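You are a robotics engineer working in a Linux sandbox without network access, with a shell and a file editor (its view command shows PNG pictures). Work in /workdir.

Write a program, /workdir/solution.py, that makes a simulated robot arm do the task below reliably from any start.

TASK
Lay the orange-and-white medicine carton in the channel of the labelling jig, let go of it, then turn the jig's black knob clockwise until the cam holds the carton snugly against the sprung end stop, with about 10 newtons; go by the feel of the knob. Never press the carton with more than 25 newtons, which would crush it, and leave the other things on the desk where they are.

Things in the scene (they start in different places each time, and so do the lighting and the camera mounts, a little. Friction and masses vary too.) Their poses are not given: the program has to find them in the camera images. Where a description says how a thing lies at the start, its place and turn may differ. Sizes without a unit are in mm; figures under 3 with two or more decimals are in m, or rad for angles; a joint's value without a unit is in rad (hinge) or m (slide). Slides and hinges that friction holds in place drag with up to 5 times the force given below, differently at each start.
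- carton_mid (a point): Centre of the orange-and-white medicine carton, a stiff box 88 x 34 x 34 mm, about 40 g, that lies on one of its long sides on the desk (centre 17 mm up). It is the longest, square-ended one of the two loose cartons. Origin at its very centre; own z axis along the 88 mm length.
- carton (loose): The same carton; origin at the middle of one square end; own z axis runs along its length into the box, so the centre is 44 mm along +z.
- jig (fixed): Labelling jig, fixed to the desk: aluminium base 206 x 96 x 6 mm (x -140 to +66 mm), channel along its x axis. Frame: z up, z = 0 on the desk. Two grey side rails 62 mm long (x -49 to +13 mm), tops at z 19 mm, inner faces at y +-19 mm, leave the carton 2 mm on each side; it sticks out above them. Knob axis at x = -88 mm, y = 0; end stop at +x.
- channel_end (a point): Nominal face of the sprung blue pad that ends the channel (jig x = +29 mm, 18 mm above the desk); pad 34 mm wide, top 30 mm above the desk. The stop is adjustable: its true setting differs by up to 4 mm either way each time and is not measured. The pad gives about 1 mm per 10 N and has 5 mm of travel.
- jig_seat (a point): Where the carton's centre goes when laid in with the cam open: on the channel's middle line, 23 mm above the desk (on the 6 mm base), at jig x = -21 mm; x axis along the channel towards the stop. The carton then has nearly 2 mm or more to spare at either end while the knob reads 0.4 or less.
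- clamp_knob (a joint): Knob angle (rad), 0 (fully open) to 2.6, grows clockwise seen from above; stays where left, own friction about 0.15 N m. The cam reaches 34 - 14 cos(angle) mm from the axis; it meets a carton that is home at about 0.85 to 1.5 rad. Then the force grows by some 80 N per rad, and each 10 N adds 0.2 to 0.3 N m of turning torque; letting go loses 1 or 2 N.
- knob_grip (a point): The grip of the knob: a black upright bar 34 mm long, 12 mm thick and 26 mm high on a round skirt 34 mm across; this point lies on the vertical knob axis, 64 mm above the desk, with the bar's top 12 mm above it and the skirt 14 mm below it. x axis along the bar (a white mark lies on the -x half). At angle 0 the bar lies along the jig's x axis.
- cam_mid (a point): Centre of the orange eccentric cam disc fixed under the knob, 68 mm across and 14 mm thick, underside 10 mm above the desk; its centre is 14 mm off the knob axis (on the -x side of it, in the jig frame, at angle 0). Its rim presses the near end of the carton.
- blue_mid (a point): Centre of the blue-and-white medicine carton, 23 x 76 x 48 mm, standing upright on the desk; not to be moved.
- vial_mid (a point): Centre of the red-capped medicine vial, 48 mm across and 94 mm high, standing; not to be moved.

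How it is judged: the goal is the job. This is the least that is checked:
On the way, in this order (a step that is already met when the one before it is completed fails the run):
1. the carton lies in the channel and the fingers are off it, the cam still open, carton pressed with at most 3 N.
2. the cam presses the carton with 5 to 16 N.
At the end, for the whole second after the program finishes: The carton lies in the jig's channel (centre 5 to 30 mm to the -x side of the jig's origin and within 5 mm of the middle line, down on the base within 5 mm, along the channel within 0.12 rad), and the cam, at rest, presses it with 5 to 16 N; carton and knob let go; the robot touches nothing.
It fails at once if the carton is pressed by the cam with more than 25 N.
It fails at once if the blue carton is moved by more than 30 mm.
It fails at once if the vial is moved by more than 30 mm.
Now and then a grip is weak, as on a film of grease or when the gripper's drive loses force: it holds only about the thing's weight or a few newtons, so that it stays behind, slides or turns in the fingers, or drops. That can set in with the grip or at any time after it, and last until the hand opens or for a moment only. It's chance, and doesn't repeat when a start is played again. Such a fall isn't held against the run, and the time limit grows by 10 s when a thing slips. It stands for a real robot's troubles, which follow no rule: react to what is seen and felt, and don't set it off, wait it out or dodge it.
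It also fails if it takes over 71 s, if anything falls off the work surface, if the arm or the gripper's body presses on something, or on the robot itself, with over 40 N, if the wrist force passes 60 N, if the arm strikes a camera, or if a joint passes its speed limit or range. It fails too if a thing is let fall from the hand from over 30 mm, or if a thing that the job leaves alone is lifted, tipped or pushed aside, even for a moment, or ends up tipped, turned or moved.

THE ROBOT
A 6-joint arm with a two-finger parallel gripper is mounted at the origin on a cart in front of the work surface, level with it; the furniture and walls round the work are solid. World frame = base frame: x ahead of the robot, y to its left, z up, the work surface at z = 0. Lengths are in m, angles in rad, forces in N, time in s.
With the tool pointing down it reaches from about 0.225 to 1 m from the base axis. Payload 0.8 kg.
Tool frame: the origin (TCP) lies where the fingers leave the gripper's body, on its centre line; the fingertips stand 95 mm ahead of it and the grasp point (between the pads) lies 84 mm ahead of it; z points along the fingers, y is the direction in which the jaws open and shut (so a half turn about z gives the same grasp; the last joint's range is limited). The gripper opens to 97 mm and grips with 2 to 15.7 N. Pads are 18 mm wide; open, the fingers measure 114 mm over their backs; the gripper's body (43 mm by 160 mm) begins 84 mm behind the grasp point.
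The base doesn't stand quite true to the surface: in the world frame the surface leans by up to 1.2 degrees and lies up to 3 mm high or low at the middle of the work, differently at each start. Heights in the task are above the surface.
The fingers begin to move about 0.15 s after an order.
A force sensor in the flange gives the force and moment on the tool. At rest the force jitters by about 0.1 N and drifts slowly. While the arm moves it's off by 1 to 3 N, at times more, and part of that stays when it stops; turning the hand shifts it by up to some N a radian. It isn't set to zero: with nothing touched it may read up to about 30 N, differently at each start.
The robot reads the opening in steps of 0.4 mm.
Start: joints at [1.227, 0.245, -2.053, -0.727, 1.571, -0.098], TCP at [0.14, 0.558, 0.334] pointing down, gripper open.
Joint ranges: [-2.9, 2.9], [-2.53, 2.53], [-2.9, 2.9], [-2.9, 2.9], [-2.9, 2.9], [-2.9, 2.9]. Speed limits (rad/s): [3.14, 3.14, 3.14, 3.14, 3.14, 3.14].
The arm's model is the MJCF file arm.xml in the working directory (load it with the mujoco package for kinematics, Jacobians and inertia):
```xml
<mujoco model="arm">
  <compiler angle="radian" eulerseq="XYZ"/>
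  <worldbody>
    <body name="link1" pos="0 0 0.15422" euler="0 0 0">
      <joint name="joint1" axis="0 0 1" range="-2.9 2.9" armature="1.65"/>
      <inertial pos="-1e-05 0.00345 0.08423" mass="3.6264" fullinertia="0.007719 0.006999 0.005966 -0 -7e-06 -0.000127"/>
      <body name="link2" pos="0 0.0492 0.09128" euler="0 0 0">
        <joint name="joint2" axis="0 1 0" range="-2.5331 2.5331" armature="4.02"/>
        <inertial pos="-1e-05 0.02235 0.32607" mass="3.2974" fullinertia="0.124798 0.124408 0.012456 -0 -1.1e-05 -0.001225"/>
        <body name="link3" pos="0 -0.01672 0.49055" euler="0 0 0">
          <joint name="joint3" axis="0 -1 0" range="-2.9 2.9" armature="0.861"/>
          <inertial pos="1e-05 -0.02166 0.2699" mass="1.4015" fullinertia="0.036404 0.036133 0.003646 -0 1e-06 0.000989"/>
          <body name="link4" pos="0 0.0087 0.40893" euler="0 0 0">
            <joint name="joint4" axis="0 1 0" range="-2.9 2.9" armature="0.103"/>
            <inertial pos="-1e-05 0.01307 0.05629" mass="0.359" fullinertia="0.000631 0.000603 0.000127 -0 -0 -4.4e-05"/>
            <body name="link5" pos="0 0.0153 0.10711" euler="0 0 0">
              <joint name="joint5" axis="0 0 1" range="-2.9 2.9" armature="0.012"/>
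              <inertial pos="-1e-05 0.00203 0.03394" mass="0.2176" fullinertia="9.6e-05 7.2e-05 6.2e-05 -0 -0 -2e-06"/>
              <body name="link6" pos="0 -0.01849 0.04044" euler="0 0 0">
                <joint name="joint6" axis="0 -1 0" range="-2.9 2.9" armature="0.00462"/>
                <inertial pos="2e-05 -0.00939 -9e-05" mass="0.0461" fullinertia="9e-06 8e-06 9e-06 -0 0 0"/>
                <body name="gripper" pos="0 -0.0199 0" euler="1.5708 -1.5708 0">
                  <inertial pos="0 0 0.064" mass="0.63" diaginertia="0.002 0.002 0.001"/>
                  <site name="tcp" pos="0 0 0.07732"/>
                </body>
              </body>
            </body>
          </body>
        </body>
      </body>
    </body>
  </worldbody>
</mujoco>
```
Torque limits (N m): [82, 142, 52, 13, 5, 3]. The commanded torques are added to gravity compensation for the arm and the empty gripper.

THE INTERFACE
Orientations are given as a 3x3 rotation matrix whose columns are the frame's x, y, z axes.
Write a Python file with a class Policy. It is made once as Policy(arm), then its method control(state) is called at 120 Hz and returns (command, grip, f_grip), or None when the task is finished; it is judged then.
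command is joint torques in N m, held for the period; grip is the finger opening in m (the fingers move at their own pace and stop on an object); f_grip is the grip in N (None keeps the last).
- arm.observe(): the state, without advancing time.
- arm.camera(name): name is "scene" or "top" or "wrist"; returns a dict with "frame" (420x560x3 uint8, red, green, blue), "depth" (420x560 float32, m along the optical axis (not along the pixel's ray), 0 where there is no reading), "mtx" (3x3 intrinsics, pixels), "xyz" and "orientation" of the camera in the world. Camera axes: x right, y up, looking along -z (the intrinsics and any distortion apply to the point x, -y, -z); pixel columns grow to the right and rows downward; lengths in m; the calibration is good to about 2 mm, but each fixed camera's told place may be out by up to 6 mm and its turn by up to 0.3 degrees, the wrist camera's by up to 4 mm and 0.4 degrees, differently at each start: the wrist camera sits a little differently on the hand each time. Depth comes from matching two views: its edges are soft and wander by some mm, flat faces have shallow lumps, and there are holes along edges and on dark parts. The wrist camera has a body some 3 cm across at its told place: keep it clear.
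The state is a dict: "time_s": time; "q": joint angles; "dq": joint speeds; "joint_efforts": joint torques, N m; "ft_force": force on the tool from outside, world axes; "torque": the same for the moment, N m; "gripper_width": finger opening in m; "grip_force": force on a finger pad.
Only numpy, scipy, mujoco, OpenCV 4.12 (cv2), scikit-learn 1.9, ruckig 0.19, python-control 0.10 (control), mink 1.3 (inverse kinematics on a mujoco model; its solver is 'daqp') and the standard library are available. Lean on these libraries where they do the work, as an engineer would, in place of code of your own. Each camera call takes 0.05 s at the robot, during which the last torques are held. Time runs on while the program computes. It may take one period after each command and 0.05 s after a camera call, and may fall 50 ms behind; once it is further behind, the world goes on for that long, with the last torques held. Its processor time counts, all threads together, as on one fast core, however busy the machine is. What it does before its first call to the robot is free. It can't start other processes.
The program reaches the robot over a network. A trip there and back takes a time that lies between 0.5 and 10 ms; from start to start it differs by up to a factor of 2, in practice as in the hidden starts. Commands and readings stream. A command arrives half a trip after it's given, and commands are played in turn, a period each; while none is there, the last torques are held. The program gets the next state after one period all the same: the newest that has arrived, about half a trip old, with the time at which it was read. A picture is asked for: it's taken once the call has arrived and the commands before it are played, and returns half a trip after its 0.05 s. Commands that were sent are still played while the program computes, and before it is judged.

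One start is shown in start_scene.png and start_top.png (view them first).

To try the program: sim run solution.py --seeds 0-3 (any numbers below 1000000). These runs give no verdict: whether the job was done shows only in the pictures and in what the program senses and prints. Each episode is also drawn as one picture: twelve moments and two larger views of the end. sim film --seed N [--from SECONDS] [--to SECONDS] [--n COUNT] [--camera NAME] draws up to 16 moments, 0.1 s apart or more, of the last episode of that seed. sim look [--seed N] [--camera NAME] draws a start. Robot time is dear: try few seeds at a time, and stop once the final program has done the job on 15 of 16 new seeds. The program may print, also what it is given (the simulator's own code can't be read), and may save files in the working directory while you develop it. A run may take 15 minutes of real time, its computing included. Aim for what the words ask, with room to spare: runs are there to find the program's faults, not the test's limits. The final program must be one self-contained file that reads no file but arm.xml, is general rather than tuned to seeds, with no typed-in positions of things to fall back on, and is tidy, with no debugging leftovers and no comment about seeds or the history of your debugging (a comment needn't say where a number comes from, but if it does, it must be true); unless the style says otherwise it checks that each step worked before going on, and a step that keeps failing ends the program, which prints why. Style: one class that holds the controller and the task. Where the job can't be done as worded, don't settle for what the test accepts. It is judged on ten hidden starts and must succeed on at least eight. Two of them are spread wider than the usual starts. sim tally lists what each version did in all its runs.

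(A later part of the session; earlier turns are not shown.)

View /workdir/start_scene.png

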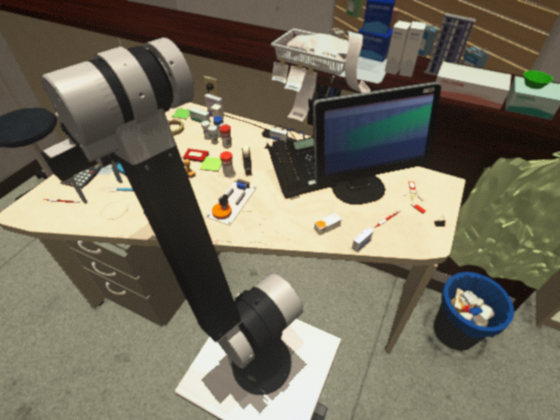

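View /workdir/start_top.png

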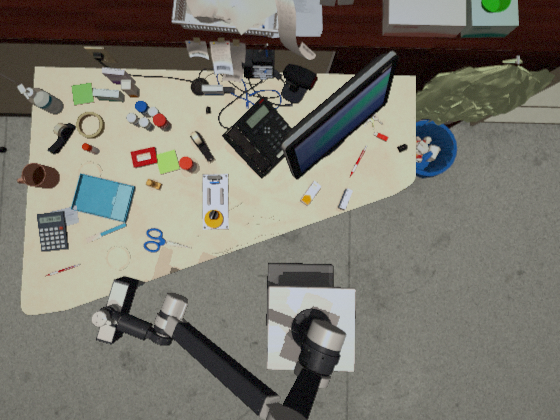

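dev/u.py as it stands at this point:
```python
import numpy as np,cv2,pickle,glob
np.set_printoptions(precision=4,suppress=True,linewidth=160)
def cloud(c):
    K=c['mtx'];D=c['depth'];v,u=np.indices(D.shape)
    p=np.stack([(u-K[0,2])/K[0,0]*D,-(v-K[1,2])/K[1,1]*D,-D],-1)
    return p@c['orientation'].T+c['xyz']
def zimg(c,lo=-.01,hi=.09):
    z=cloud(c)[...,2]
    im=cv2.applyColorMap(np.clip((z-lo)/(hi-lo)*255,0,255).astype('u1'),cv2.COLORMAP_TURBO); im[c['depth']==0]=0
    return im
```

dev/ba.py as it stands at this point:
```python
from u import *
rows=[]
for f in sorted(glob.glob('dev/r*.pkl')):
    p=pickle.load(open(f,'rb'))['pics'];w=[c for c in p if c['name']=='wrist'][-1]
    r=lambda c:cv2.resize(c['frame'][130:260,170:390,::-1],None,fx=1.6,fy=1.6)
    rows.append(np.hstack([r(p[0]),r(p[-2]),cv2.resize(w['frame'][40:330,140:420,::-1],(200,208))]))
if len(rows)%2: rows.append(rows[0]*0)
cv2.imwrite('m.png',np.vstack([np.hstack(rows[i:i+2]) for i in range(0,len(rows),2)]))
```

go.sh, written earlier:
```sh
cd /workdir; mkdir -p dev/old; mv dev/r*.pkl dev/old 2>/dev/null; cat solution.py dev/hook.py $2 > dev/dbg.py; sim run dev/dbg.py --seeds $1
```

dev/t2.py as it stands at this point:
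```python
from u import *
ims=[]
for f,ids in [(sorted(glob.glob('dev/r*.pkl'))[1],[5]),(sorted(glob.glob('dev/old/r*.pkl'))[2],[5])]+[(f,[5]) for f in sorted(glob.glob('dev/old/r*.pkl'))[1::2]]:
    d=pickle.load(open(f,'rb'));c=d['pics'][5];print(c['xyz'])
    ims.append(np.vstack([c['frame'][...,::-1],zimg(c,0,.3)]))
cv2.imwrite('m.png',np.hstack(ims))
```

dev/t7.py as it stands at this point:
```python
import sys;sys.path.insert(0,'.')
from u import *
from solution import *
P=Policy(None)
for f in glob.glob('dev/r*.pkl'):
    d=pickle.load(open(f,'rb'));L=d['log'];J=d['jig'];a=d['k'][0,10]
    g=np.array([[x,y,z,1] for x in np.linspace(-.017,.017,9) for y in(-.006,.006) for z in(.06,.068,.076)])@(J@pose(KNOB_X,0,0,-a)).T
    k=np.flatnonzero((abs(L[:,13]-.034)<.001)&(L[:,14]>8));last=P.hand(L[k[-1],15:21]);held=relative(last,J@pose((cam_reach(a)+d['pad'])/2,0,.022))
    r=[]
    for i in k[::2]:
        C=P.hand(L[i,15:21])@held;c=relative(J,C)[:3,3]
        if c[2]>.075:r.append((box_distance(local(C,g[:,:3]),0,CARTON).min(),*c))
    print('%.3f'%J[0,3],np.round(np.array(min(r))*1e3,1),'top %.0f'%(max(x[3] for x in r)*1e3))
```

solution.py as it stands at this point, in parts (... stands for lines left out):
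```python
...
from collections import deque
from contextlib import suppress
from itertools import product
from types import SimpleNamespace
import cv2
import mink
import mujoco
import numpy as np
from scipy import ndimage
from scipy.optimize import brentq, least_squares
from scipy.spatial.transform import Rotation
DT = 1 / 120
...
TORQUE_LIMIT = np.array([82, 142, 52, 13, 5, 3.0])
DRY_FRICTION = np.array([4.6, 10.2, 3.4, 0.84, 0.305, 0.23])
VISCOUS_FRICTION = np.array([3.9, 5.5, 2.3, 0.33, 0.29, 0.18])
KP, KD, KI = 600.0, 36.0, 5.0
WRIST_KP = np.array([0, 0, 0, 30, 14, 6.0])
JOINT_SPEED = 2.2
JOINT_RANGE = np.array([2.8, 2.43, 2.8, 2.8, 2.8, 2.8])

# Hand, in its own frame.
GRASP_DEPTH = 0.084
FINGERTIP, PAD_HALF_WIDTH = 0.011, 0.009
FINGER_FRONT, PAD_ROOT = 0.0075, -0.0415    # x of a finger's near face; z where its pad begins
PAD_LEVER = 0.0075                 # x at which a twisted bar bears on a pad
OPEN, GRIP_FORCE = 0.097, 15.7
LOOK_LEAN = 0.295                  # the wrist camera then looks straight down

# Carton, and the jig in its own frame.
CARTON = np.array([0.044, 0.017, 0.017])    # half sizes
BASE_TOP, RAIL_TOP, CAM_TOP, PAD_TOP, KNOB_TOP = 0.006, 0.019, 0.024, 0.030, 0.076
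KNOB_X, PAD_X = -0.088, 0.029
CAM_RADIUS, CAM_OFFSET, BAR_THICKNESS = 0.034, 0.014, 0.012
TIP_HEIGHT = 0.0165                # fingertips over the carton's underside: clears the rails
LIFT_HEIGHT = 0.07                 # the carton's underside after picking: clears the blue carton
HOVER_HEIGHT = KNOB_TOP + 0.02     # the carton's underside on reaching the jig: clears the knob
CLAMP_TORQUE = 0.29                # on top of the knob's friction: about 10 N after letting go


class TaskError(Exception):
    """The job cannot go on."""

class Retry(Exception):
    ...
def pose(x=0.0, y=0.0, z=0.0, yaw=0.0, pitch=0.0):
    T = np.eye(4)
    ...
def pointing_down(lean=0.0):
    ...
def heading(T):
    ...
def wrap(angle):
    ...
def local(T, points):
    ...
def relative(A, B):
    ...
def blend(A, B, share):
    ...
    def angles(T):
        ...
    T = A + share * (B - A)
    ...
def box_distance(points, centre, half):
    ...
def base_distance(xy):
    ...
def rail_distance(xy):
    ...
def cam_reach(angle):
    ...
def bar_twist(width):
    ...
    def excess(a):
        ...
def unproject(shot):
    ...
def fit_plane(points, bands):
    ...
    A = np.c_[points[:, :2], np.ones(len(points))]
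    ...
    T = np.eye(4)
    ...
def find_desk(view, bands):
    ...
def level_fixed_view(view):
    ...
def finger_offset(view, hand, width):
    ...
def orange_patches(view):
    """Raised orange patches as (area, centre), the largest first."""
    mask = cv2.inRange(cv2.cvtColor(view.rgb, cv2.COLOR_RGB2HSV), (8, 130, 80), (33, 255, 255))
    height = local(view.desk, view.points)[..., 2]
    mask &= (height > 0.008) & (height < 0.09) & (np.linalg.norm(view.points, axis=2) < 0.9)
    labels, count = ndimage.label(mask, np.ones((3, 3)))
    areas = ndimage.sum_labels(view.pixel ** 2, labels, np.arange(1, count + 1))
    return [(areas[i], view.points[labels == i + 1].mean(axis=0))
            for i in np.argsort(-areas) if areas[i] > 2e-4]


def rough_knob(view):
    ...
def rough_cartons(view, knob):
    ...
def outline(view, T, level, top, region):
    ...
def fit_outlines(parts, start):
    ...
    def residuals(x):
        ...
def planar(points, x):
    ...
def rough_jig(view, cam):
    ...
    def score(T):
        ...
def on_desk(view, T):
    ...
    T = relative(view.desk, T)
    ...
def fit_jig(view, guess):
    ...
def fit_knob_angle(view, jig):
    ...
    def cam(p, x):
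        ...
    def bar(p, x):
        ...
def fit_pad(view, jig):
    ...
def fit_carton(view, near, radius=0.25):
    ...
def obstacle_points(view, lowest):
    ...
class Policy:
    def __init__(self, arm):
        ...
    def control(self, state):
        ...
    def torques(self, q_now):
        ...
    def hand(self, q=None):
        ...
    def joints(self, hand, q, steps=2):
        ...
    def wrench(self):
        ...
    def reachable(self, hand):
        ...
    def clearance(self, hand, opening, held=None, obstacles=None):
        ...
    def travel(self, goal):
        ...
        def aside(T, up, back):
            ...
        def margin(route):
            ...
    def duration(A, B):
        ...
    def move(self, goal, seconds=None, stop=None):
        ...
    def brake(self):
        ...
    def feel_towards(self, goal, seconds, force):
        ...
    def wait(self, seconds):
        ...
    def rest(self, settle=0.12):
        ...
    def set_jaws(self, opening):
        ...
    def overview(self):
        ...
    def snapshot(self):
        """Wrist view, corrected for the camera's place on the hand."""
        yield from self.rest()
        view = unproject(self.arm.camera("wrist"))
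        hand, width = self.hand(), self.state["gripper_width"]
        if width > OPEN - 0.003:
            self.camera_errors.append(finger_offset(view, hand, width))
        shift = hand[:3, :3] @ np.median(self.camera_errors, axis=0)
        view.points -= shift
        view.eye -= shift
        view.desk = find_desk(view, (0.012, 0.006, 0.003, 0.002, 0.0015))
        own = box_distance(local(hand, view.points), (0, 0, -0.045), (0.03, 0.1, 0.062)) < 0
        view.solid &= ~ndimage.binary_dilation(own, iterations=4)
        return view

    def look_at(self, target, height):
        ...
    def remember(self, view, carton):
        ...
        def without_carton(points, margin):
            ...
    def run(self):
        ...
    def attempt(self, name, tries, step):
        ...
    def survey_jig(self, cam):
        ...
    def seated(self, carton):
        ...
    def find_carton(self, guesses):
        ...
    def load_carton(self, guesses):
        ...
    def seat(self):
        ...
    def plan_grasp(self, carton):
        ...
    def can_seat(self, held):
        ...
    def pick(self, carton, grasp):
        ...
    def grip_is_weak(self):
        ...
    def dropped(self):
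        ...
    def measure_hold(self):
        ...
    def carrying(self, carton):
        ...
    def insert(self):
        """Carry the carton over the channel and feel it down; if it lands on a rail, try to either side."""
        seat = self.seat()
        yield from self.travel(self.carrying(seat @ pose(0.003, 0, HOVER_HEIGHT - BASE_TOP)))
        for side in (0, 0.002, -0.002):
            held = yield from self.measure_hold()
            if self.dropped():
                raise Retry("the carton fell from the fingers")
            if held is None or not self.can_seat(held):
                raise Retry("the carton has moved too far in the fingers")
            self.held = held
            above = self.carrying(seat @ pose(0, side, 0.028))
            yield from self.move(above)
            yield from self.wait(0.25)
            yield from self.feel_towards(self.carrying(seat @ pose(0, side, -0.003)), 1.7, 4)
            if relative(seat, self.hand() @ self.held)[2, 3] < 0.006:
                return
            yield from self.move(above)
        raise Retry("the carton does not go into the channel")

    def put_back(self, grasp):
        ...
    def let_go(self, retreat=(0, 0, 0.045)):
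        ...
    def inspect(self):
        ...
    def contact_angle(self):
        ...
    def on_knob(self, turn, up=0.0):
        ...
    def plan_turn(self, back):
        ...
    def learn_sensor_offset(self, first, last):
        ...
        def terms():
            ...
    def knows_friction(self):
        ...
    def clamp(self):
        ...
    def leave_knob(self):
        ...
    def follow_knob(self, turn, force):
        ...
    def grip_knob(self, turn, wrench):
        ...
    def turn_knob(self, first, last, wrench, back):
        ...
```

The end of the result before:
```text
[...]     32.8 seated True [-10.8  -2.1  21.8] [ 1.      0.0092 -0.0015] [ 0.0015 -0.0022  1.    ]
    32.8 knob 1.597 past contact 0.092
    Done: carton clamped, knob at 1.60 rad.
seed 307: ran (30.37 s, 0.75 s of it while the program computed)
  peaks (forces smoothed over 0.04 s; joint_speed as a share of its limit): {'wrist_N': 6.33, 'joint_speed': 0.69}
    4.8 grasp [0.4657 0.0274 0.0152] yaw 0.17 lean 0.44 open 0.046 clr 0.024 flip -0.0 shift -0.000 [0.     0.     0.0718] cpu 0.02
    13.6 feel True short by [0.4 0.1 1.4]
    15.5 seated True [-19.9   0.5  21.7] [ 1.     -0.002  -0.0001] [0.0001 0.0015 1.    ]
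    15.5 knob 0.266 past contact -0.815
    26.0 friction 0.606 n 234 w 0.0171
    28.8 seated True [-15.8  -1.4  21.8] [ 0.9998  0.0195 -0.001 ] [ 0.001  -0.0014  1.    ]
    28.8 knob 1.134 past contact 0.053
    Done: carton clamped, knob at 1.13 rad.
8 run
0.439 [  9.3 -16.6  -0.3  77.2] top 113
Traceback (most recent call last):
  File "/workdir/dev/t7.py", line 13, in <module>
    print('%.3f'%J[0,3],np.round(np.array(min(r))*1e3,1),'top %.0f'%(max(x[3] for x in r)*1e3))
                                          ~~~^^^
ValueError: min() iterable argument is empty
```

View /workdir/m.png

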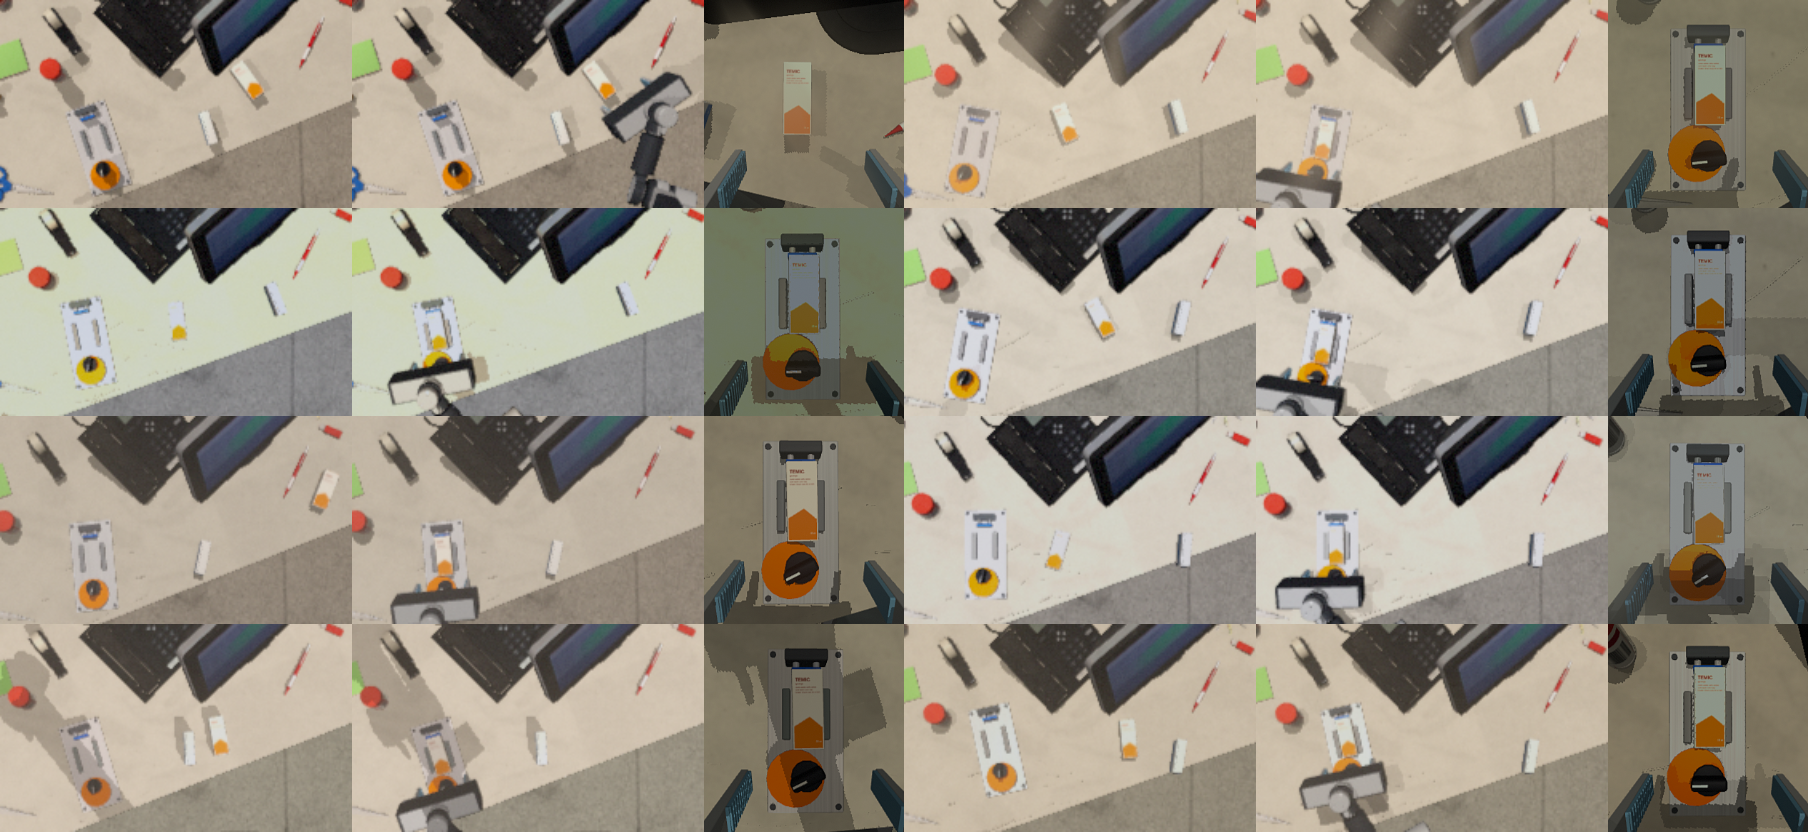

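```bash
cd /workdir; cat > dev/t8.py <<'E'
import sys;sys.path.insert(0,'.')
from u import *
from solution import *
for f in sorted(glob.glob('dev/r*.pkl')):
    d=pickle.load(open(f,'rb'))
    if len(d['k']):continue
    pickle.dump(d,open('dev/s301.pkl','wb'))
    ims=[]
    for c in d['pics'][2:7]:
        print(c['t'],finger_offset(unproject(c),c['H'],c['w'])*1e3);ims.append(np.clip(c['frame'][200:,100:460,::-1]*1.6,0,255).astype('u1'))
    cv2.imwrite('m.png',np.hstack(ims))
E
python dev/t8.py 2>&1 | grep -v -e Warn -e 'ret'; sed -n '/^def finger_offset/,/^def orange/p' solution.py; grep -n "HOVER_HEIGHT" solution.py
```

View /workdir/m.png

```text
0.1833 [-1.3511 -0.112   1.9227]
2.0167 [-1.214  -0.0465  2.0225]
2.9833 [-1.3717 -0.1308  1.9354]
5.1583 [-1.3365     nan  1.98  ]
5.8083 [-1.3404  0.0043  1.9405]
def finger_offset(view, hand, width):
    """Where the open fingers appear less where they are: the wrist camera's error, in hand axes."""
    p = local(hand, view.points)
    inside = ndimage.binary_erosion((p[..., 2] < 0.03) & (np.abs(p[..., 0]) < 0.03), iterations=2)
    inside &= view.solid & (p[..., 2] > -0.068) & (np.abs(np.abs(p[..., 1]) - width / 2) < 0.016)
    p, rgb = p[inside], view.rgb[inside].astype(float)
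    blueness = (rgb[:, 2] + 2) / (rgb[:, 0] + 2)
    if len(p) < 1000:
        raise TaskError("the wrist camera does not see the fingers")
    pad = blueness > 1.3 * np.median(blueness[p[:, 2] < -0.052])
    x = np.percentile(p[~pad, 0], 70)
    face = pad & (np.abs(p[:, 0] - x + FINGER_FRONT) < 0.004) & (p[:, 2] > -0.033)
    y = np.mean([np.median(p[face & (side * p[:, 1] > 0), 1]) for side in (-1, 1)])
    z = np.percentile(p[pad, 2], 2)
    return np.array([x - FINGER_FRONT, y, z - PAD_ROOT])


def orange_patches(view):
46:HOVER_HEIGHT = KNOB_TOP + 0.02     # the carton's underside on reaching the jig: clears the knob
806:        yield from self.travel(self.carrying(seat @ pose(0.003, 0, HOVER_HEIGHT - BASE_TOP)))
827:            yield from self.move(pose(z=max(above[2, 3] + HOVER_HEIGHT - LIFT_HEIGHT - hand[2, 3], 0)) @ hand)
```

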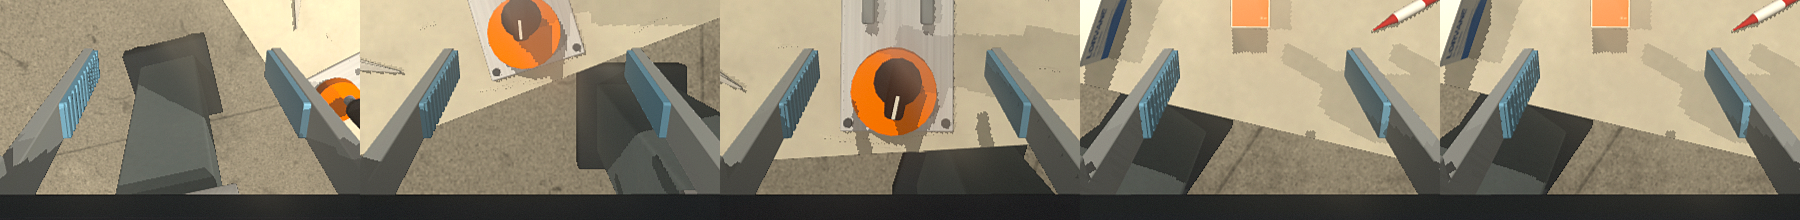

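```bash
cd /workdir; cp solution.py dev/prev.py; python - <<'E'
s=open('solution.py').read()
def rep(a,b,n=1):
    global s
    assert s.count(a)==n,(s.count(a),a)
    s=s.replace(a,b)
i=s.index("    p, rgb = p[inside]");j=s.index("def orange_patches")
s=s[:i]+'''    p, rgb = p[inside], view.rgb[inside].astype(float)
    blueness = (rgb[:, 2] + 2) / (rgb[:, 0] + 2)
    shank = p[:, 2] < -0.052
    if shank.sum() < 300:
        return None
    x = np.percentile(p[shank, 0], 70) - FINGER_FRONT
    face = (np.abs(p[:, 0] - x) < 0.004) & (p[:, 2] > -0.033) & (p[:, 2] < 0)
    faces, roots = [], []
    for finger in (p[:, 1] < 0, p[:, 1] > 0):
        if min(np.sum(finger & face), np.sum(finger & shank)) < 50:
            return None
        faces.append(np.median(p[finger & face, 1]))
        grey, blue = np.median(blueness[finger & shank]), np.median(blueness[finger & face])
        if blue > 1.15 * grey:
            roots.append(np.percentile(p[finger & (blueness > grey + 0.7 * (blue - grey)), 2], 2))
    return np.array([x, np.mean(faces), np.mean(roots) - PAD_ROOT]) if roots else None


'''+s[j:]
rep('''"""Where the open fingers appear less where they are: the wrist camera's error, in hand axes."""''',
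'''"""The wrist camera's error in hand axes: where the open fingers appear less where they are, or None."""''')
rep('''        if width > OPEN - 0.003:
            self.camera_errors.append(finger_offset(view, hand, width))
''','''        error = finger_offset(view, hand, width) if width > OPEN - 0.003 else None
        if error is not None:
            self.camera_errors.append(error)
        if not self.camera_errors:
            raise Retry("the wrist camera does not make out the fingers")
''')
rep('''    mask = cv2.inRange(cv2.cvtColor(view.rgb, cv2.COLOR_RGB2HSV), (8, 130, 80), (33, 255, 255))
    height = local(view.desk, view.points)[..., 2]
''','''    hsv = cv2.cvtColor(view.rgb, cv2.COLOR_RGB2HSV)
    height = local(view.desk, view.points)[..., 2]
    saturation = int(np.clip(np.median(hsv[np.abs(height) < 0.005, 1]) + 55, 100, 135))
    mask = cv2.inRange(hsv, (8, saturation, 80), (33, 255, 255))
''')
open('solution.py','w').write(s)
E
cat > dev/t9.py <<'E'
import sys,warnings;sys.path.insert(0,'.');warnings.simplefilter('ignore')
from u import *
import solution as S, prev as O
D=[];none=0
for f in glob.glob('dev/old/r*.pkl')+glob.glob('dev/r*.pkl'):
    d=pickle.load(open(f,'rb'));E=[]
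    for c in [c for c in d['pics'] if c['name'] in('wrist','pad') and c['w']>.094][:6]:
        v=S.unproject(c);a=S.finger_offset(v,c['H'],c['w']);b=O.finger_offset(v,c['H'],c['w'])
        if a is None: none+=1;continue
        E.append(a);D.append(a-b)
    t=S.level_fixed_view(S.unproject(d['pics'][0]));k=S.rough_knob(t);g=S.rough_cartons(t,k);k0=O.rough_knob(t);g0=O.rough_cartons(t,k0)
    dk=np.linalg.norm(k-k0);dg=np.linalg.norm(g[0][:3,3]-g0[0][:3,3])
    if dk>.004 or dg>.006 or len(g)!=1 or np.ptp(E,axis=0).max()>.0008:print(f,dk,dg,len(g),np.ptp(E,axis=0)*1e3)
D=np.array(D)*1e3;print(len(D),'none',none,'mean',np.nanmean(D,0),'sd',np.nanstd(D,0),'max',np.nanmax(abs(D),0))
E
python dev/t9.py
sed -i 's/d\[.k.\]\[0,10\]/d["k"][0,10] if len(d["k"]) else None\n    if a is None: continue/; s/k=np.flatnonzero((abs(L\[:,13\]-.034)<.001)&(L\[:,14\]>8))/k=np.flatnonzero((abs(L[:,13]-.034)<.001)\&(L[:,14]>1))/' dev/t7.py; python dev/t7.py
```

```text
dev/old/r9219055_1592.pkl 0.0008616317250918227 0.00031526670423649017 2 [0.0567 0.1742 0.0656]
dev/old/r9218557_1705.pkl 0.00038011326581876865 0.002757275207374324 2 [0.0705 0.0874 0.1406]
dev/old/r9218517_1733.pkl 0.00040112644002536507 0.0007180222194076021 2 [0.164  0.1393 0.0574]
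dev/old/r92180076.pkl 0.00073915691047969 0.0006027288344764033 2 [0.1014 0.1057 0.0967]
dev/old/r9218966_1844.pkl 0.0005049654888034046 0.001708423147527501 2 [0.0695 0.1215 0.0837]
dev/old/r92179592.pkl 0.00073915691047969 0.0006027288344764033 2 [0.1157 0.1336 0.1252]
dev/old/r9219025_1472.pkl 0.0003336948184737024 0.000466521503889895 2 [0.0723 0.0833 0.1546]
dev/old/r9218671_1705.pkl 0.00038011326581876865 0.002757275207374324 2 [0.0705 0.0941 0.1227]
dev/old/r9219207_1650.pkl 0.0014168897495307298 0.0003383577760401762 2 [0.1105 0.1011 0.2352]
dev/old/r9218775_1302.pkl 0.0005323903875308438 0.0010716714615745433 2 [0.0844 0.1248 0.063 ]
dev/r9219326_1222.pkl 0.0012421241748857147 0.00030572645869837527 2 [0.1489 0.0774 0.2026]
251 none 0 mean [-0.2314  0.0012  0.0735] sd [0.0817 0.0237 0.0587] max [0.4306 0.1211 0.2535]
0.439 [  9.3 -16.6  -0.3  77.2] top 113
0.438 [ 154.3   42.5 -148.6   89. ] top 89
0.442 [  6.5 -19.4  -0.1  76.4] top 115
0.469 [  5.9 -20.1   0.1  75.9] top 115
0.494 [  9.1 -17.   -0.   77.1] top 113
0.433 [  8.5 -17.4  -0.4  77.4] top 114
0.437 [  6.2 -19.8   0.   75.7] top 113
```

```bash
cd /workdir; python - <<'E'
from dev.u import *
for f in glob.glob('dev/r*.pkl'):
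    L=pickle.load(open(f,'rb'))['log'];k=(abs(L[:,13]-.034)<.001)&(L[:,0]<16)
    if k.any():print(f,'held %.1f-%.1f s'%(L[k,0][0],L[k,0][-1]),'grip',np.percentile(L[k,14],[10,50,90]).round(1))
E
sed -i 's/FINGER_FRONT, PAD_ROOT = 0.0075,/FINGER_FRONT, PAD_ROOT = 0.0073,/' solution.py; md5sum solution.py
sh dev/go.sh 301,400-405 | grep -v -e hold -e ' turn ' -e drawn -e 'jig \[' -e printed; python dev/ba.py
```

View /workdir/m.png

```text
dev/r9219296_1395.pkl held 7.1-13.4 s grip [15.7 15.7 15.7]
dev/r9219298_1798.pkl held 7.2-13.9 s grip [15.7 15.7 15.7]
dev/r9219308_1428.pkl held 7.8-16.0 s grip [15.7 15.7 15.7]
dev/r9219320_1307.pkl held 6.9-13.4 s grip [8.9 8.9 8.9]
dev/r9219326_1222.pkl held 8.4-15.0 s grip [15.7 15.7 15.7]
dev/r9219294_1620.pkl held 7.0-13.3 s grip [15.7 15.7 15.7]
dev/r9219324_1338.pkl held 7.2-13.8 s grip [15.7 15.7 15.7]
af1c38b847064d15a0db5548ab12d9fd  solution.py
seed 301: ran (34.44 s, 0.94 s of it while the program computed)
  peaks (forces smoothed over 0.04 s; joint_speed as a share of its limit): {'wrist_N': 6.37, 'joint_speed': 0.69}
    6.0 grasp [ 0.5315 -0.0051  0.0123] yaw 0.60 lean 0.59 open 0.060 clr 0.037 flip -0.0 shift 0.000 [-0.0331 -0.0225  0.0747] cpu 0.03
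    15.0 feel True short by [0.3 0.1 1.9]
    17.0 seated True [-16.6   0.6  21.8] [1.     0.0019 0.0009] [-0.0009 -0.0009  1.    ]
    17.0 knob 0.225 past contact -1.290
    29.8 friction 0.450 n 422 w 0.0159
    32.9 seated True [-10.   -1.9  21.9] [ 1.      0.0001 -0.0005] [ 0.0005 -0.0008  1.    ]
    32.9 knob 1.548 past contact 0.033
    Done: carton clamped, knob at 1.55 rad.
seed 400: ran (30.8 s, 0.84 s of it while the program computed)
  peaks (forces smoothed over 0.04 s; joint_speed as a share of its limit): {'wrist_N': 8.28, 'joint_speed': 0.69}
    4.9 grasp [ 0.4757 -0.0152  0.0195] yaw -0.85 lean 0.72 open 0.060 clr 0.029 flip -0.0 shift -0.000 [-0.0263  0.0302  0.0675] cpu 0.06
    14.0 feel True short by [ 0.2 -0.   0.7]
    15.9 seated True [-19.   -0.4  21.6] [ 1.     -0.0009 -0.001 ] [ 0.001  -0.0009  1.    ]
    15.9 knob 0.387 past contact -0.727
    26.4 friction 0.424 n 198 w 0.0163
    29.3 seated True [-15.   -1.7  21.7] [ 1.      0.0087 -0.0012] [ 0.0012 -0.0007  1.    ]
    29.3 knob 1.262 past contact 0.148
    Done: carton clamped, knob at 1.26 rad.
seed 401: ran (31.19 s, 0.74 s of it while the program computed)
  peaks (forces smoothed over 0.04 s; joint_speed as a share of its limit): {'wrist_N': 6.45, 'joint_speed': 0.69}
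    5.1 grasp [ 0.484  -0.0144  0.0139] yaw -0.12 lean 0.29 open 0.060 clr 0.036 flip -0.0 shift 0.000 [0.     0.     0.0731] cpu 0.01
    14.9 feel True short by [0.5 0.2 1.8]
    16.8 seated True [-19.7   0.5  21.7] [ 1.     -0.0055 -0.001 ] [ 0.001 -0.     1.   ]
    16.8 knob 0.224 past contact -0.785
    27.0 friction 0.416 n 220 w 0.0151
    29.7 seated True [-16.6  -1.5  21.8] [0.9997 0.024  0.0002] [-0.0001 -0.0009  1.    ]
    29.7 knob 1.062 past contact 0.053
    Done: carton clamped, knob at 1.06 rad.
seed 402: ran (32.36 s, 0.77 s of it while the program computed)
  peaks (forces smoothed over 0.04 s; joint_speed as a share of its limit): {'wrist_N': 6.7, 'joint_speed': 0.69}
    5.2 grasp [ 0.5186 -0.0632  0.0234] yaw 0.43 lean 0.30 open 0.060 clr 0.040 flip 0.0 shift -0.000 [0.     0.     0.0636] cpu 0.01
    15.3 feel True short by [0.1 0.4 1.2]
    17.2 seated True [-17.7   0.4  21.6] [ 1.     -0.0041 -0.0005] [ 0.0005 -0.0008  1.    ]
    17.2 knob 0.272 past contact -1.188
    27.8 friction 0.218 n 383 w 0.0131
    30.8 seated True [-10.4  -2.1  21.7] [ 1.      0.0086 -0.001 ] [0.001  0.0015 1.    ]
    30.8 knob 1.580 past contact 0.120
    Done: carton clamped, knob at 1.58 rad.
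seed 403: ran (32.72 s, 0.93 s of it while the program computed)
  peaks (forces smoothed over 0.04 s; joint_speed as a share of its limit): {'wrist_N': 5.82, 'joint_speed': 0.69}
    5.5 grasp [0.5035 0.1289 0.0151] yaw 0.17 lean 0.58 open 0.060 clr 0.033 flip 0.0 shift 0.000 [0.     0.     0.0719] cpu 0.05
    14.4 feel True short by [0.4 0.2 1.7]
    16.3 seated True [-17.1  -0.5  21.8] [ 1.     -0.0084 -0.0005] [ 0.0005 -0.0023  1.    ]
    16.3 knob 0.186 past contact -1.145
    28.2 friction 0.347 n 362 w 0.0147
    31.2 seated True [-12.9  -2.4  21.8] [ 1.      0.0078 -0.0018] [0.0018 0.001  1.    ]
    31.2 knob 1.393 past contact 0.062
    Done: carton clamped, knob at 1.39 rad.
seed 404: ran (32.61 s, 0.79 s of it while the program computed)
  peaks (forces smoothed over 0.04 s; joint_speed as a share of its limit): {'wrist_N': 8.08, 'joint_speed': 0.69}
    5.1 grasp [ 0.4957 -0.0161  0.0162] yaw 0.33 lean 0.32 open 0.060 clr 0.029 flip 0.0 shift 0.000 [0.     0.     0.0708] cpu 0.01
    15.0 feel True short by [0.2 0.4 1.3]
    16.9 seated True [-19.1  -0.3  21.7] [ 1.     -0.0097  0.0004] [-0.0004  0.002   1.    ]
    16.9 knob 0.227 past contact -0.926
    28.2 friction 0.429 n 277 w 0.0155
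    31.1 seated True [-14.6  -2.   21.7] [ 1.      0.0066 -0.0012] [ 0.0012 -0.0034  1.    ]
    31.1 knob 1.274 past contact 0.121
    Done: carton clamped, knob at 1.27 rad.
seed 405: ran (32.6 s, 0.92 s of it while the program computed)
  peaks (forces smoothed over 0.04 s; joint_speed as a share of its limit): {'wrist_N': 8.31, 'joint_speed': 0.69}
    5.8 grasp [0.4552 0.0168 0.0156] yaw 0.78 lean 0.30 open 0.060 clr 0.034 flip 0.0 shift 0.000 [0.     0.     0.0714] cpu 0.01
    14.6 feel True short by [0.3 0.4 1.8]
    16.5 seated True [-19.1  -0.5  21.6] [1.     0.0028 0.0005] [-0.0005 -0.0013  1.    ]
    16.5 knob 0.238 past contact -1.011
    28.1 friction 0.640 n 312 w 0.0171
    31.1 seated True [-13.4  -2.2  21.7] [ 1.     -0.0019 -0.0011] [ 0.0011 -0.0029  1.    ]
    31.1 knob 1.369 past contact 0.120
    Done: carton clamped, knob at 1.37 rad.
7 run
```

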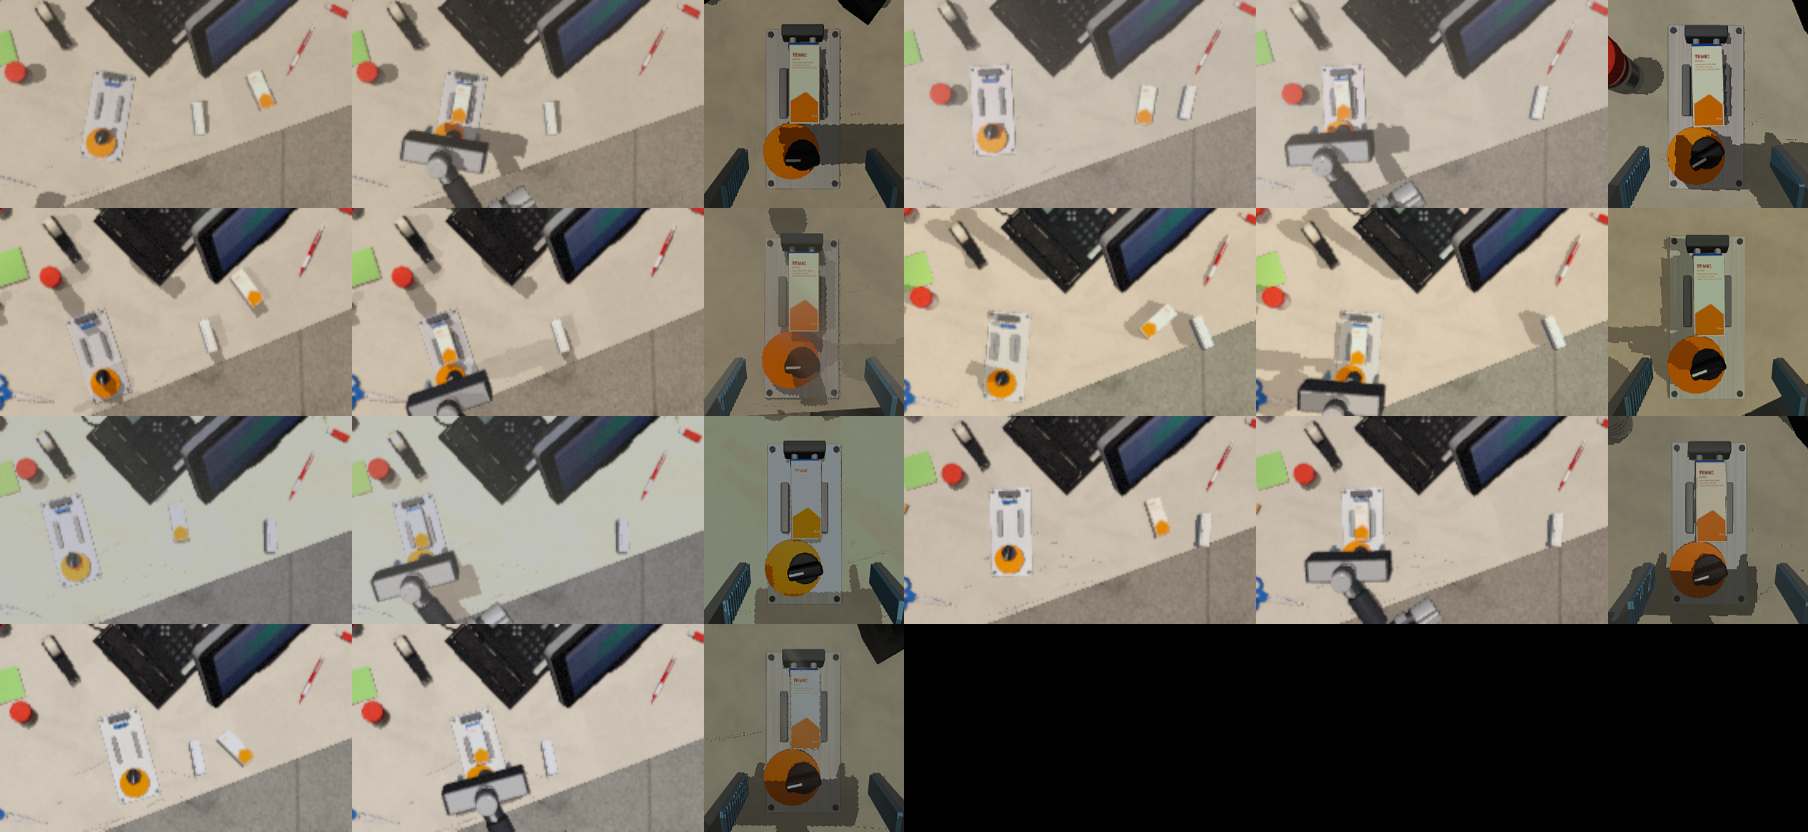

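```bash
cd /workdir; sed -i "s/glob.glob('dev\/r\*.pkl')/glob.glob('dev\/old\/r921929[4-9]*')+glob.glob('dev\/old\/r92193[0-2]*')+glob.glob('dev\/r*.pkl')/; s/(L\[:,14\]>1))/(L[:,14]>1)\&(L[:,0]<16.3))/" dev/t7.py; python dev/t7.py
sim run solution.py --seeds 406-410 | grep -v drawn; sim run solution.py --seeds 411-415 | grep -v drawn; python -c "
import cv2,glob,numpy as np
ims=[cv2.imread(sorted(glob.glob(f'pics/film_*_{s}.png'))[-1])[675:] for s in range(406,416)]
ims=[np.hstack([i[40:380,150:450],cv2.resize(i[120:290,770:1020],(500,340))]) for i in ims]
cv2.imwrite('m.png',np.vstack([np.hstack(ims[i:i+2]) for i in range(0,10,2)]))"; sim tally | tail -4; md5sum solution.py
```

View /workdir/m.png

```text
0.439 [  9.3 -16.6  -0.3  77.2] top 113
0.438 [ 154.3   42.5 -148.6   89. ] top 89
0.433 [  8.5 -17.4  -0.4  77.4] top 114
0.442 [  6.5 -19.4  -0.1  76.4] top 115
0.469 [  5.9 -20.1   0.1  75.9] top 115
0.494 [  9.1 -17.   -0.   77.1] top 113
0.437 [  6.2 -19.8   0.   75.7] top 113
0.421 [  9.6 -16.4   0.2  76.8] top 113
0.495 [  8.1 -18.   -0.1  77. ] top 113
0.488 [  9.7 -16.3  -0.5  77.6] top 152
0.495 [  7.4 -18.7  -0.5  77.5] top 114
0.502 [  6.  -20.1  -0.   75.6] top 116
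0.436 [  7.3 -18.7   0.2  76.5] top 114
0.473 [  7.7 -18.3  -0.3  75.5] top 113
seed 406: ran (31.48 s, 0.68 s of it while the program computed)
  peaks (forces smoothed over 0.04 s; joint_speed as a share of its limit): {'wrist_N': 6.63, 'joint_speed': 0.69}
  printed:
    Done: carton clamped, knob at 1.14 rad.
seed 407: ran (30.0 s, 0.72 s of it while the program computed)
  peaks (forces smoothed over 0.04 s; joint_speed as a share of its limit): {'wrist_N': 8.69, 'joint_speed': 0.69}
  printed:
    Done: carton clamped, knob at 1.23 rad.
seed 408: ran (31.76 s, 0.78 s of it while the program computed)
  peaks (forces smoothed over 0.04 s; joint_speed as a share of its limit): {'wrist_N': 6.99, 'joint_speed': 0.69}
  printed:
    Done: carton clamped, knob at 1.54 rad.
seed 409: ran (29.33 s, 0.71 s of it while the program computed)
  peaks (forces smoothed over 0.04 s; joint_speed as a share of its limit): {'wrist_N': 7.64, 'joint_speed': 0.69}
  printed:
    Done: carton clamped, knob at 1.04 rad.
seed 410: ran (34.3 s, 0.87 s of it while the program computed)
  peaks (forces smoothed over 0.04 s; joint_speed as a share of its limit): {'wrist_N': 6.44, 'joint_speed': 0.69}
  printed:
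    Done: carton clamped, knob at 1.50 rad.
5 run
seed 411: ran (30.12 s, 0.76 s of it while the program computed)
  peaks (forces smoothed over 0.04 s; joint_speed as a share of its limit): {'wrist_N': 6.46, 'joint_speed': 0.7}
  printed:
    Done: carton clamped, knob at 1.10 rad.
seed 412: ran (31.84 s, 1.04 s of it while the program computed)
  peaks (forces smoothed over 0.04 s; joint_speed as a share of its limit): {'wrist_N': 5.25, 'joint_speed': 0.7}
  printed:
    Done: carton clamped, knob at 1.38 rad.
seed 413: ran (33.21 s, 0.89 s of it while the program computed)
  peaks (forces smoothed over 0.04 s; joint_speed as a share of its limit): {'wrist_N': 7.45, 'joint_speed': 0.69}
  printed:
    Done: carton clamped, knob at 1.41 rad.
seed 414: ran (33.88 s, 1.02 s of it while the program computed)
  peaks (forces smoothed over 0.04 s; joint_speed as a share of its limit): {'wrist_N': 6.86, 'joint_speed': 0.69}
  printed:
    Done: carton clamped, knob at 1.34 rad.
seed 415: ran (32.3 s, 0.79 s of it while the program computed)
  peaks (forces smoothed over 0.04 s; joint_speed as a share of its limit): {'wrist_N': 8.23, 'joint_speed': 0.69}
  printed:
    Done: carton clamped, knob at 1.50 rad.
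5 run
version 14, solution.py: 5 runs, on seeds 211-215; peak wrist force 13 N, highest fall 0 mm, largest shift of a thing to be left alone 0 mm
version 15, dev/dbg.py: 8 runs, on seeds 300-307; peak wrist force 8 N, highest fall 0 mm, largest shift of a thing to be left alone 0 mm
version 16, dev/dbg.py: 7 runs, on seeds 301,400-405; peak wrist force 8 N, highest fall 0 mm, largest shift of a thing to be left alone 0 mm
version 17, solution.py as it stands: 10 runs, on seeds 406-415; peak wrist force 9 N, highest fall 0 mm, largest shift of a thing to be left alone 0 mm
af1c38b847064d15a0db5548ab12d9fd  solution.py
```

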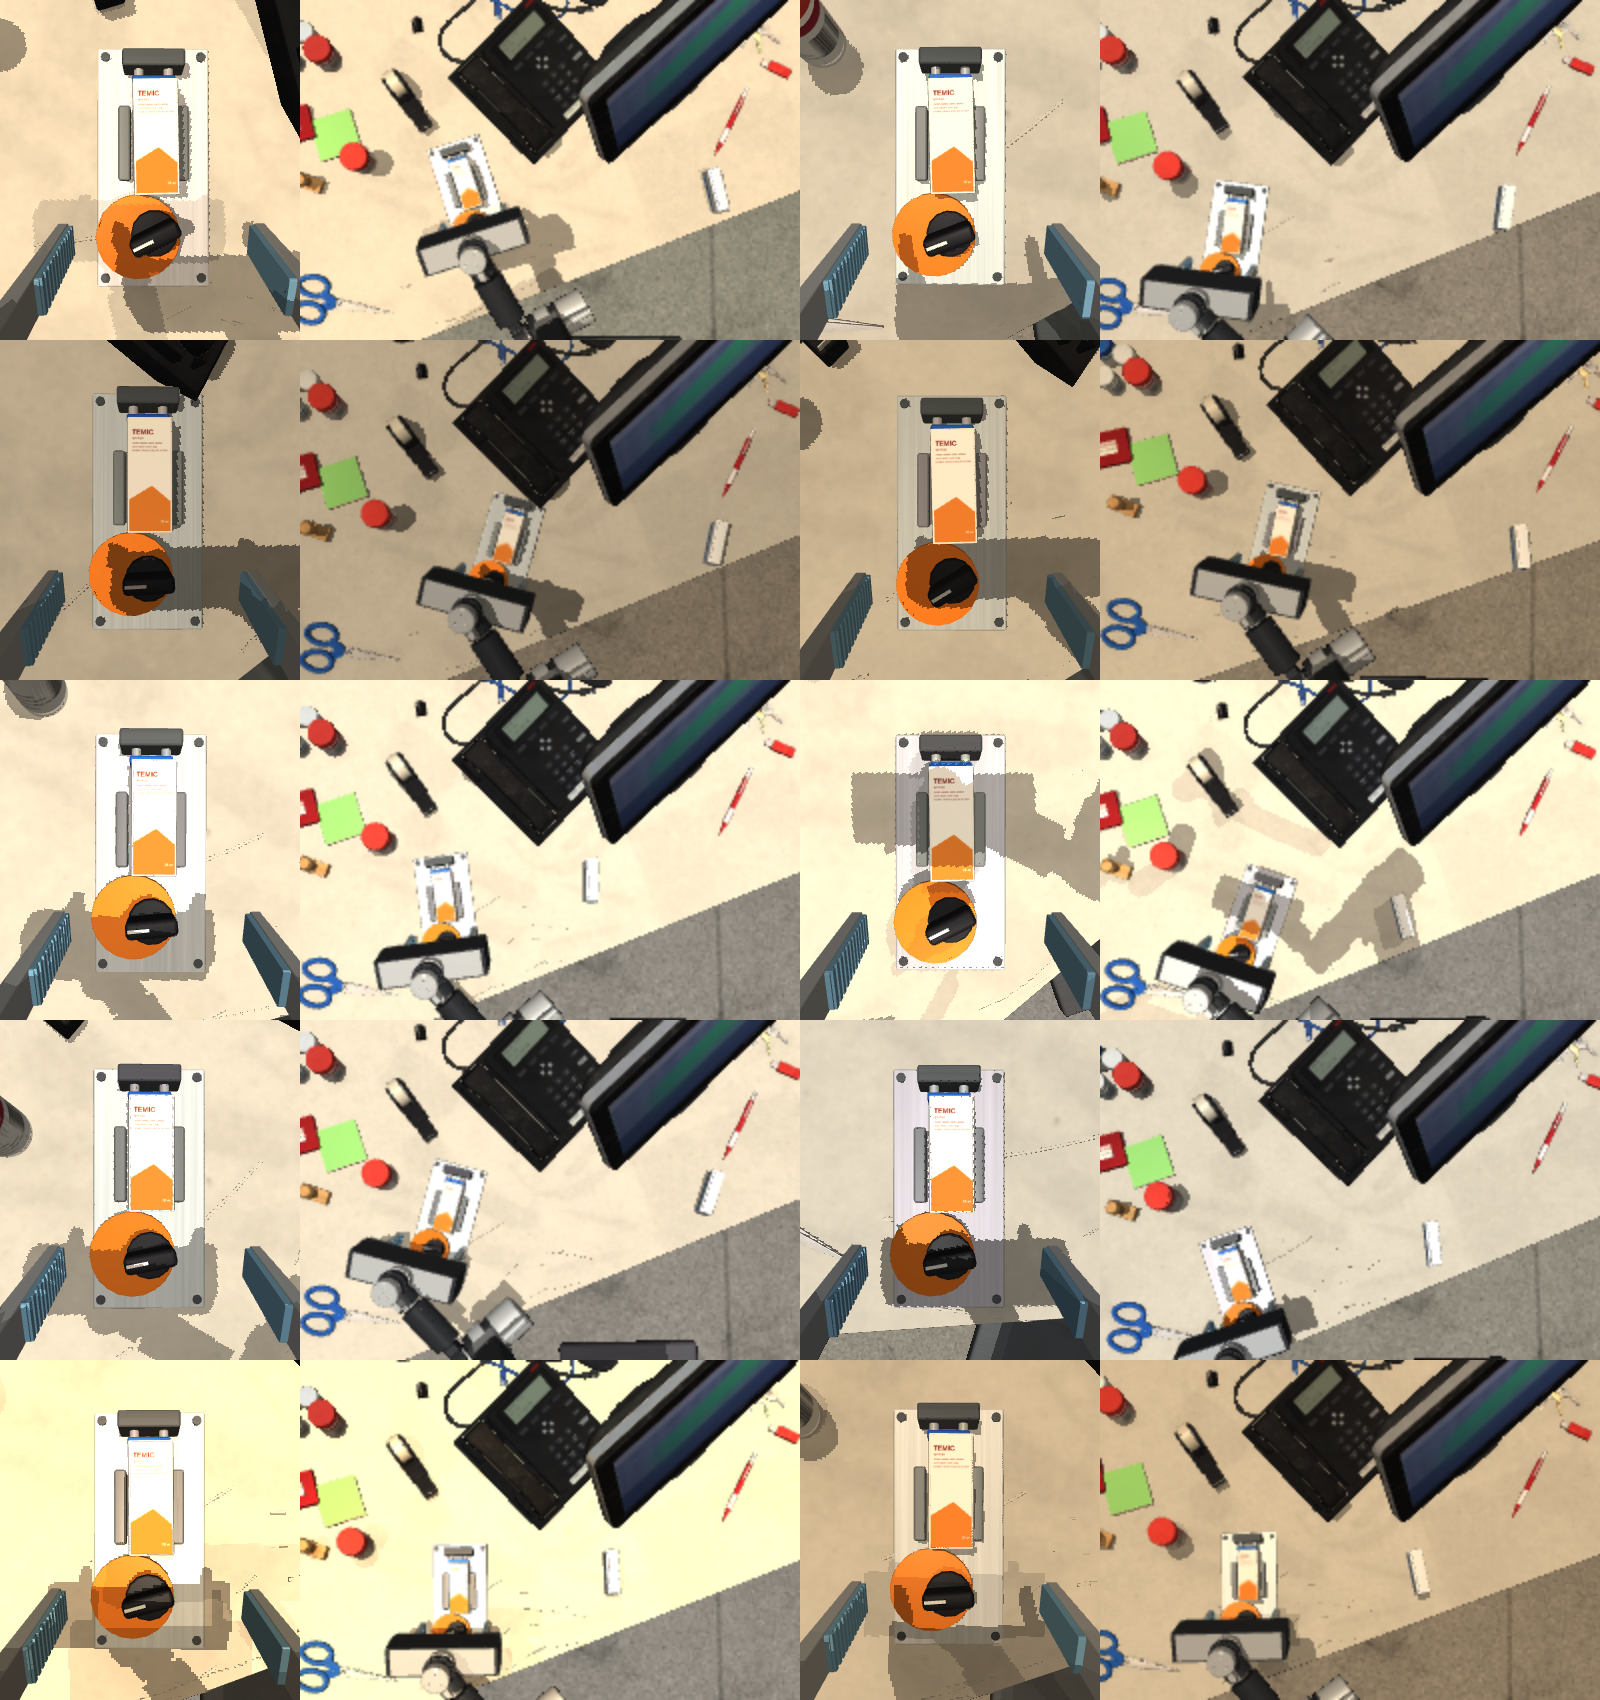

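```bash
cd /workdir; python - <<'E'
import sys;sys.path.insert(0,'.')
from dev.u import *
from solution import *
P=Policy(None)
for f in glob.glob('dev/old/r921929[4-9]*')+glob.glob('dev/old/r92193[0-2]*'):
    d=pickle.load(open(f,'rb'))
    if abs(d['jig'][0,3]-.438)<.0006:
        L=d['log'];print(f);k=np.flatnonzero((L[:,0]>6.5)&(L[:,0]<14))[::50]
        print(np.c_[L[k,0],local(d['jig'],L[k,1:4])*1e3,L[k,13]*1e3,L[k,14]].round(1))
E
grep -n -i -E "seed|debug|pickle|open\(|print" solution.py; grep -n "#" solution.py | grep -v -- "-----"; wc -l solution.py
```

```text
dev/old/r9219298_1798.pkl
[[   6.5   95.1 -274.2   34.6   59.9    0. ]
 [   6.9   95.1 -274.2   28.6   59.9    0. ]
 [   7.3   95.1 -274.1   28.6   33.7   15.7]
 [   7.8   95.2 -274.2   42.2   33.7   15.7]
 [   8.3   95.3 -274.2   45.5   33.7   15.7]
 [   8.7   95.1 -274.5   90.7   33.7   15.7]
 [   9.1   95.1 -274.6   99.5   33.7   15.7]
 [   9.5   86.3 -252.6  101.7   33.7   15.7]
 [  10.    49.9 -161.7  111.    34.1    3. ]
 [  10.4    6.   -52.8  121.9   33.    15.7]
 [  10.8  -14.4   -2.   127.1   33.    15.7]
 [  11.3  -15.2    0.   126.8   33.    15.7]
 [  11.7  -16.6    0.    78.2   33.    15.7]
 [  12.1  -16.6   -0.1   75.6   33.    15.7]
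 [  12.6  -16.5    0.1   71.3   33.    15.7]
 [  13.   -16.6    0.1   58.6   33.    15.7]
 [  13.4  -16.6    0.1   47.1   33.    15.7]
 [  13.8  -16.5    0.1   45.4   33.    15.7]]
422:            print(f"Giving up: {error}")
667:        print(f"Done: carton clamped, knob at {self.knob_angle:.2f} rad.")
674:                print(f"{self.state['time_s']:.1f} s, {name}: {error}")
22:# Arm and servo.
31:# Hand, in its own frame.
34:FINGER_FRONT, PAD_ROOT = 0.0073, -0.0415    # x of a finger's near face; z where its pad begins
35:PAD_LEVER = 0.0075                 # x at which a twisted bar bears on a pad
37:LOOK_LEAN = 0.295                  # the wrist camera then looks straight down
39:# Carton, and the jig in its own frame.
40:CARTON = np.array([0.044, 0.017, 0.017])    # half sizes
44:TIP_HEIGHT = 0.0165                # fingertips over the carton's underside: clears the rails
45:LIFT_HEIGHT = 0.07                 # the carton's underside after picking: clears the blue carton
46:HOVER_HEIGHT = KNOB_TOP + 0.02     # the carton's underside on reaching the jig: clears the knob
47:CLAMP_TORQUE = 0.29                # on top of the knob's friction: about 10 N after letting go
384:        self.model.opt.gravity[:] = 0          # the robot compensates gravity itself
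398:        self.camera_mount = None               # the wrist camera's told place on the hand
400:        self.furniture = np.empty((0, 3))      # points on the things that stay where they are
401:        self.obstacles = np.empty((0, 3))      # those, and what the wrist camera saw round the carton
402:        self.held = None                       # the carton's pose in the hand
407:        self.knob_shift = np.zeros(3)          # where the knob is felt to be, less where it is seen
476:        link = np.cross(hand[:3, 2], [wrist[1], -wrist[0], 0])     # from the wrist back to joint 4
485:            box_distance(mirrored, (0, opening / 2 + 0.005, -0.0365), (0.009, 0.005, 0.0475)),   # fingers
486:            box_distance(mirrored, (0, opening / 2 + 0.015, -0.084), (0.019, 0.015, 0.009)),     # their slides
487:            box_distance(p, (0, 0, -0.1225), (0.0215, 0.08, 0.0385)),                            # body
488:            box_distance(p, (0, 0, -0.2), (0.03, 0.03, 0.04)),                                   # wrist
964:        snug = self.knob_angle                 # the last angle at which the cam pressed next to nothing
994 solution.py
```

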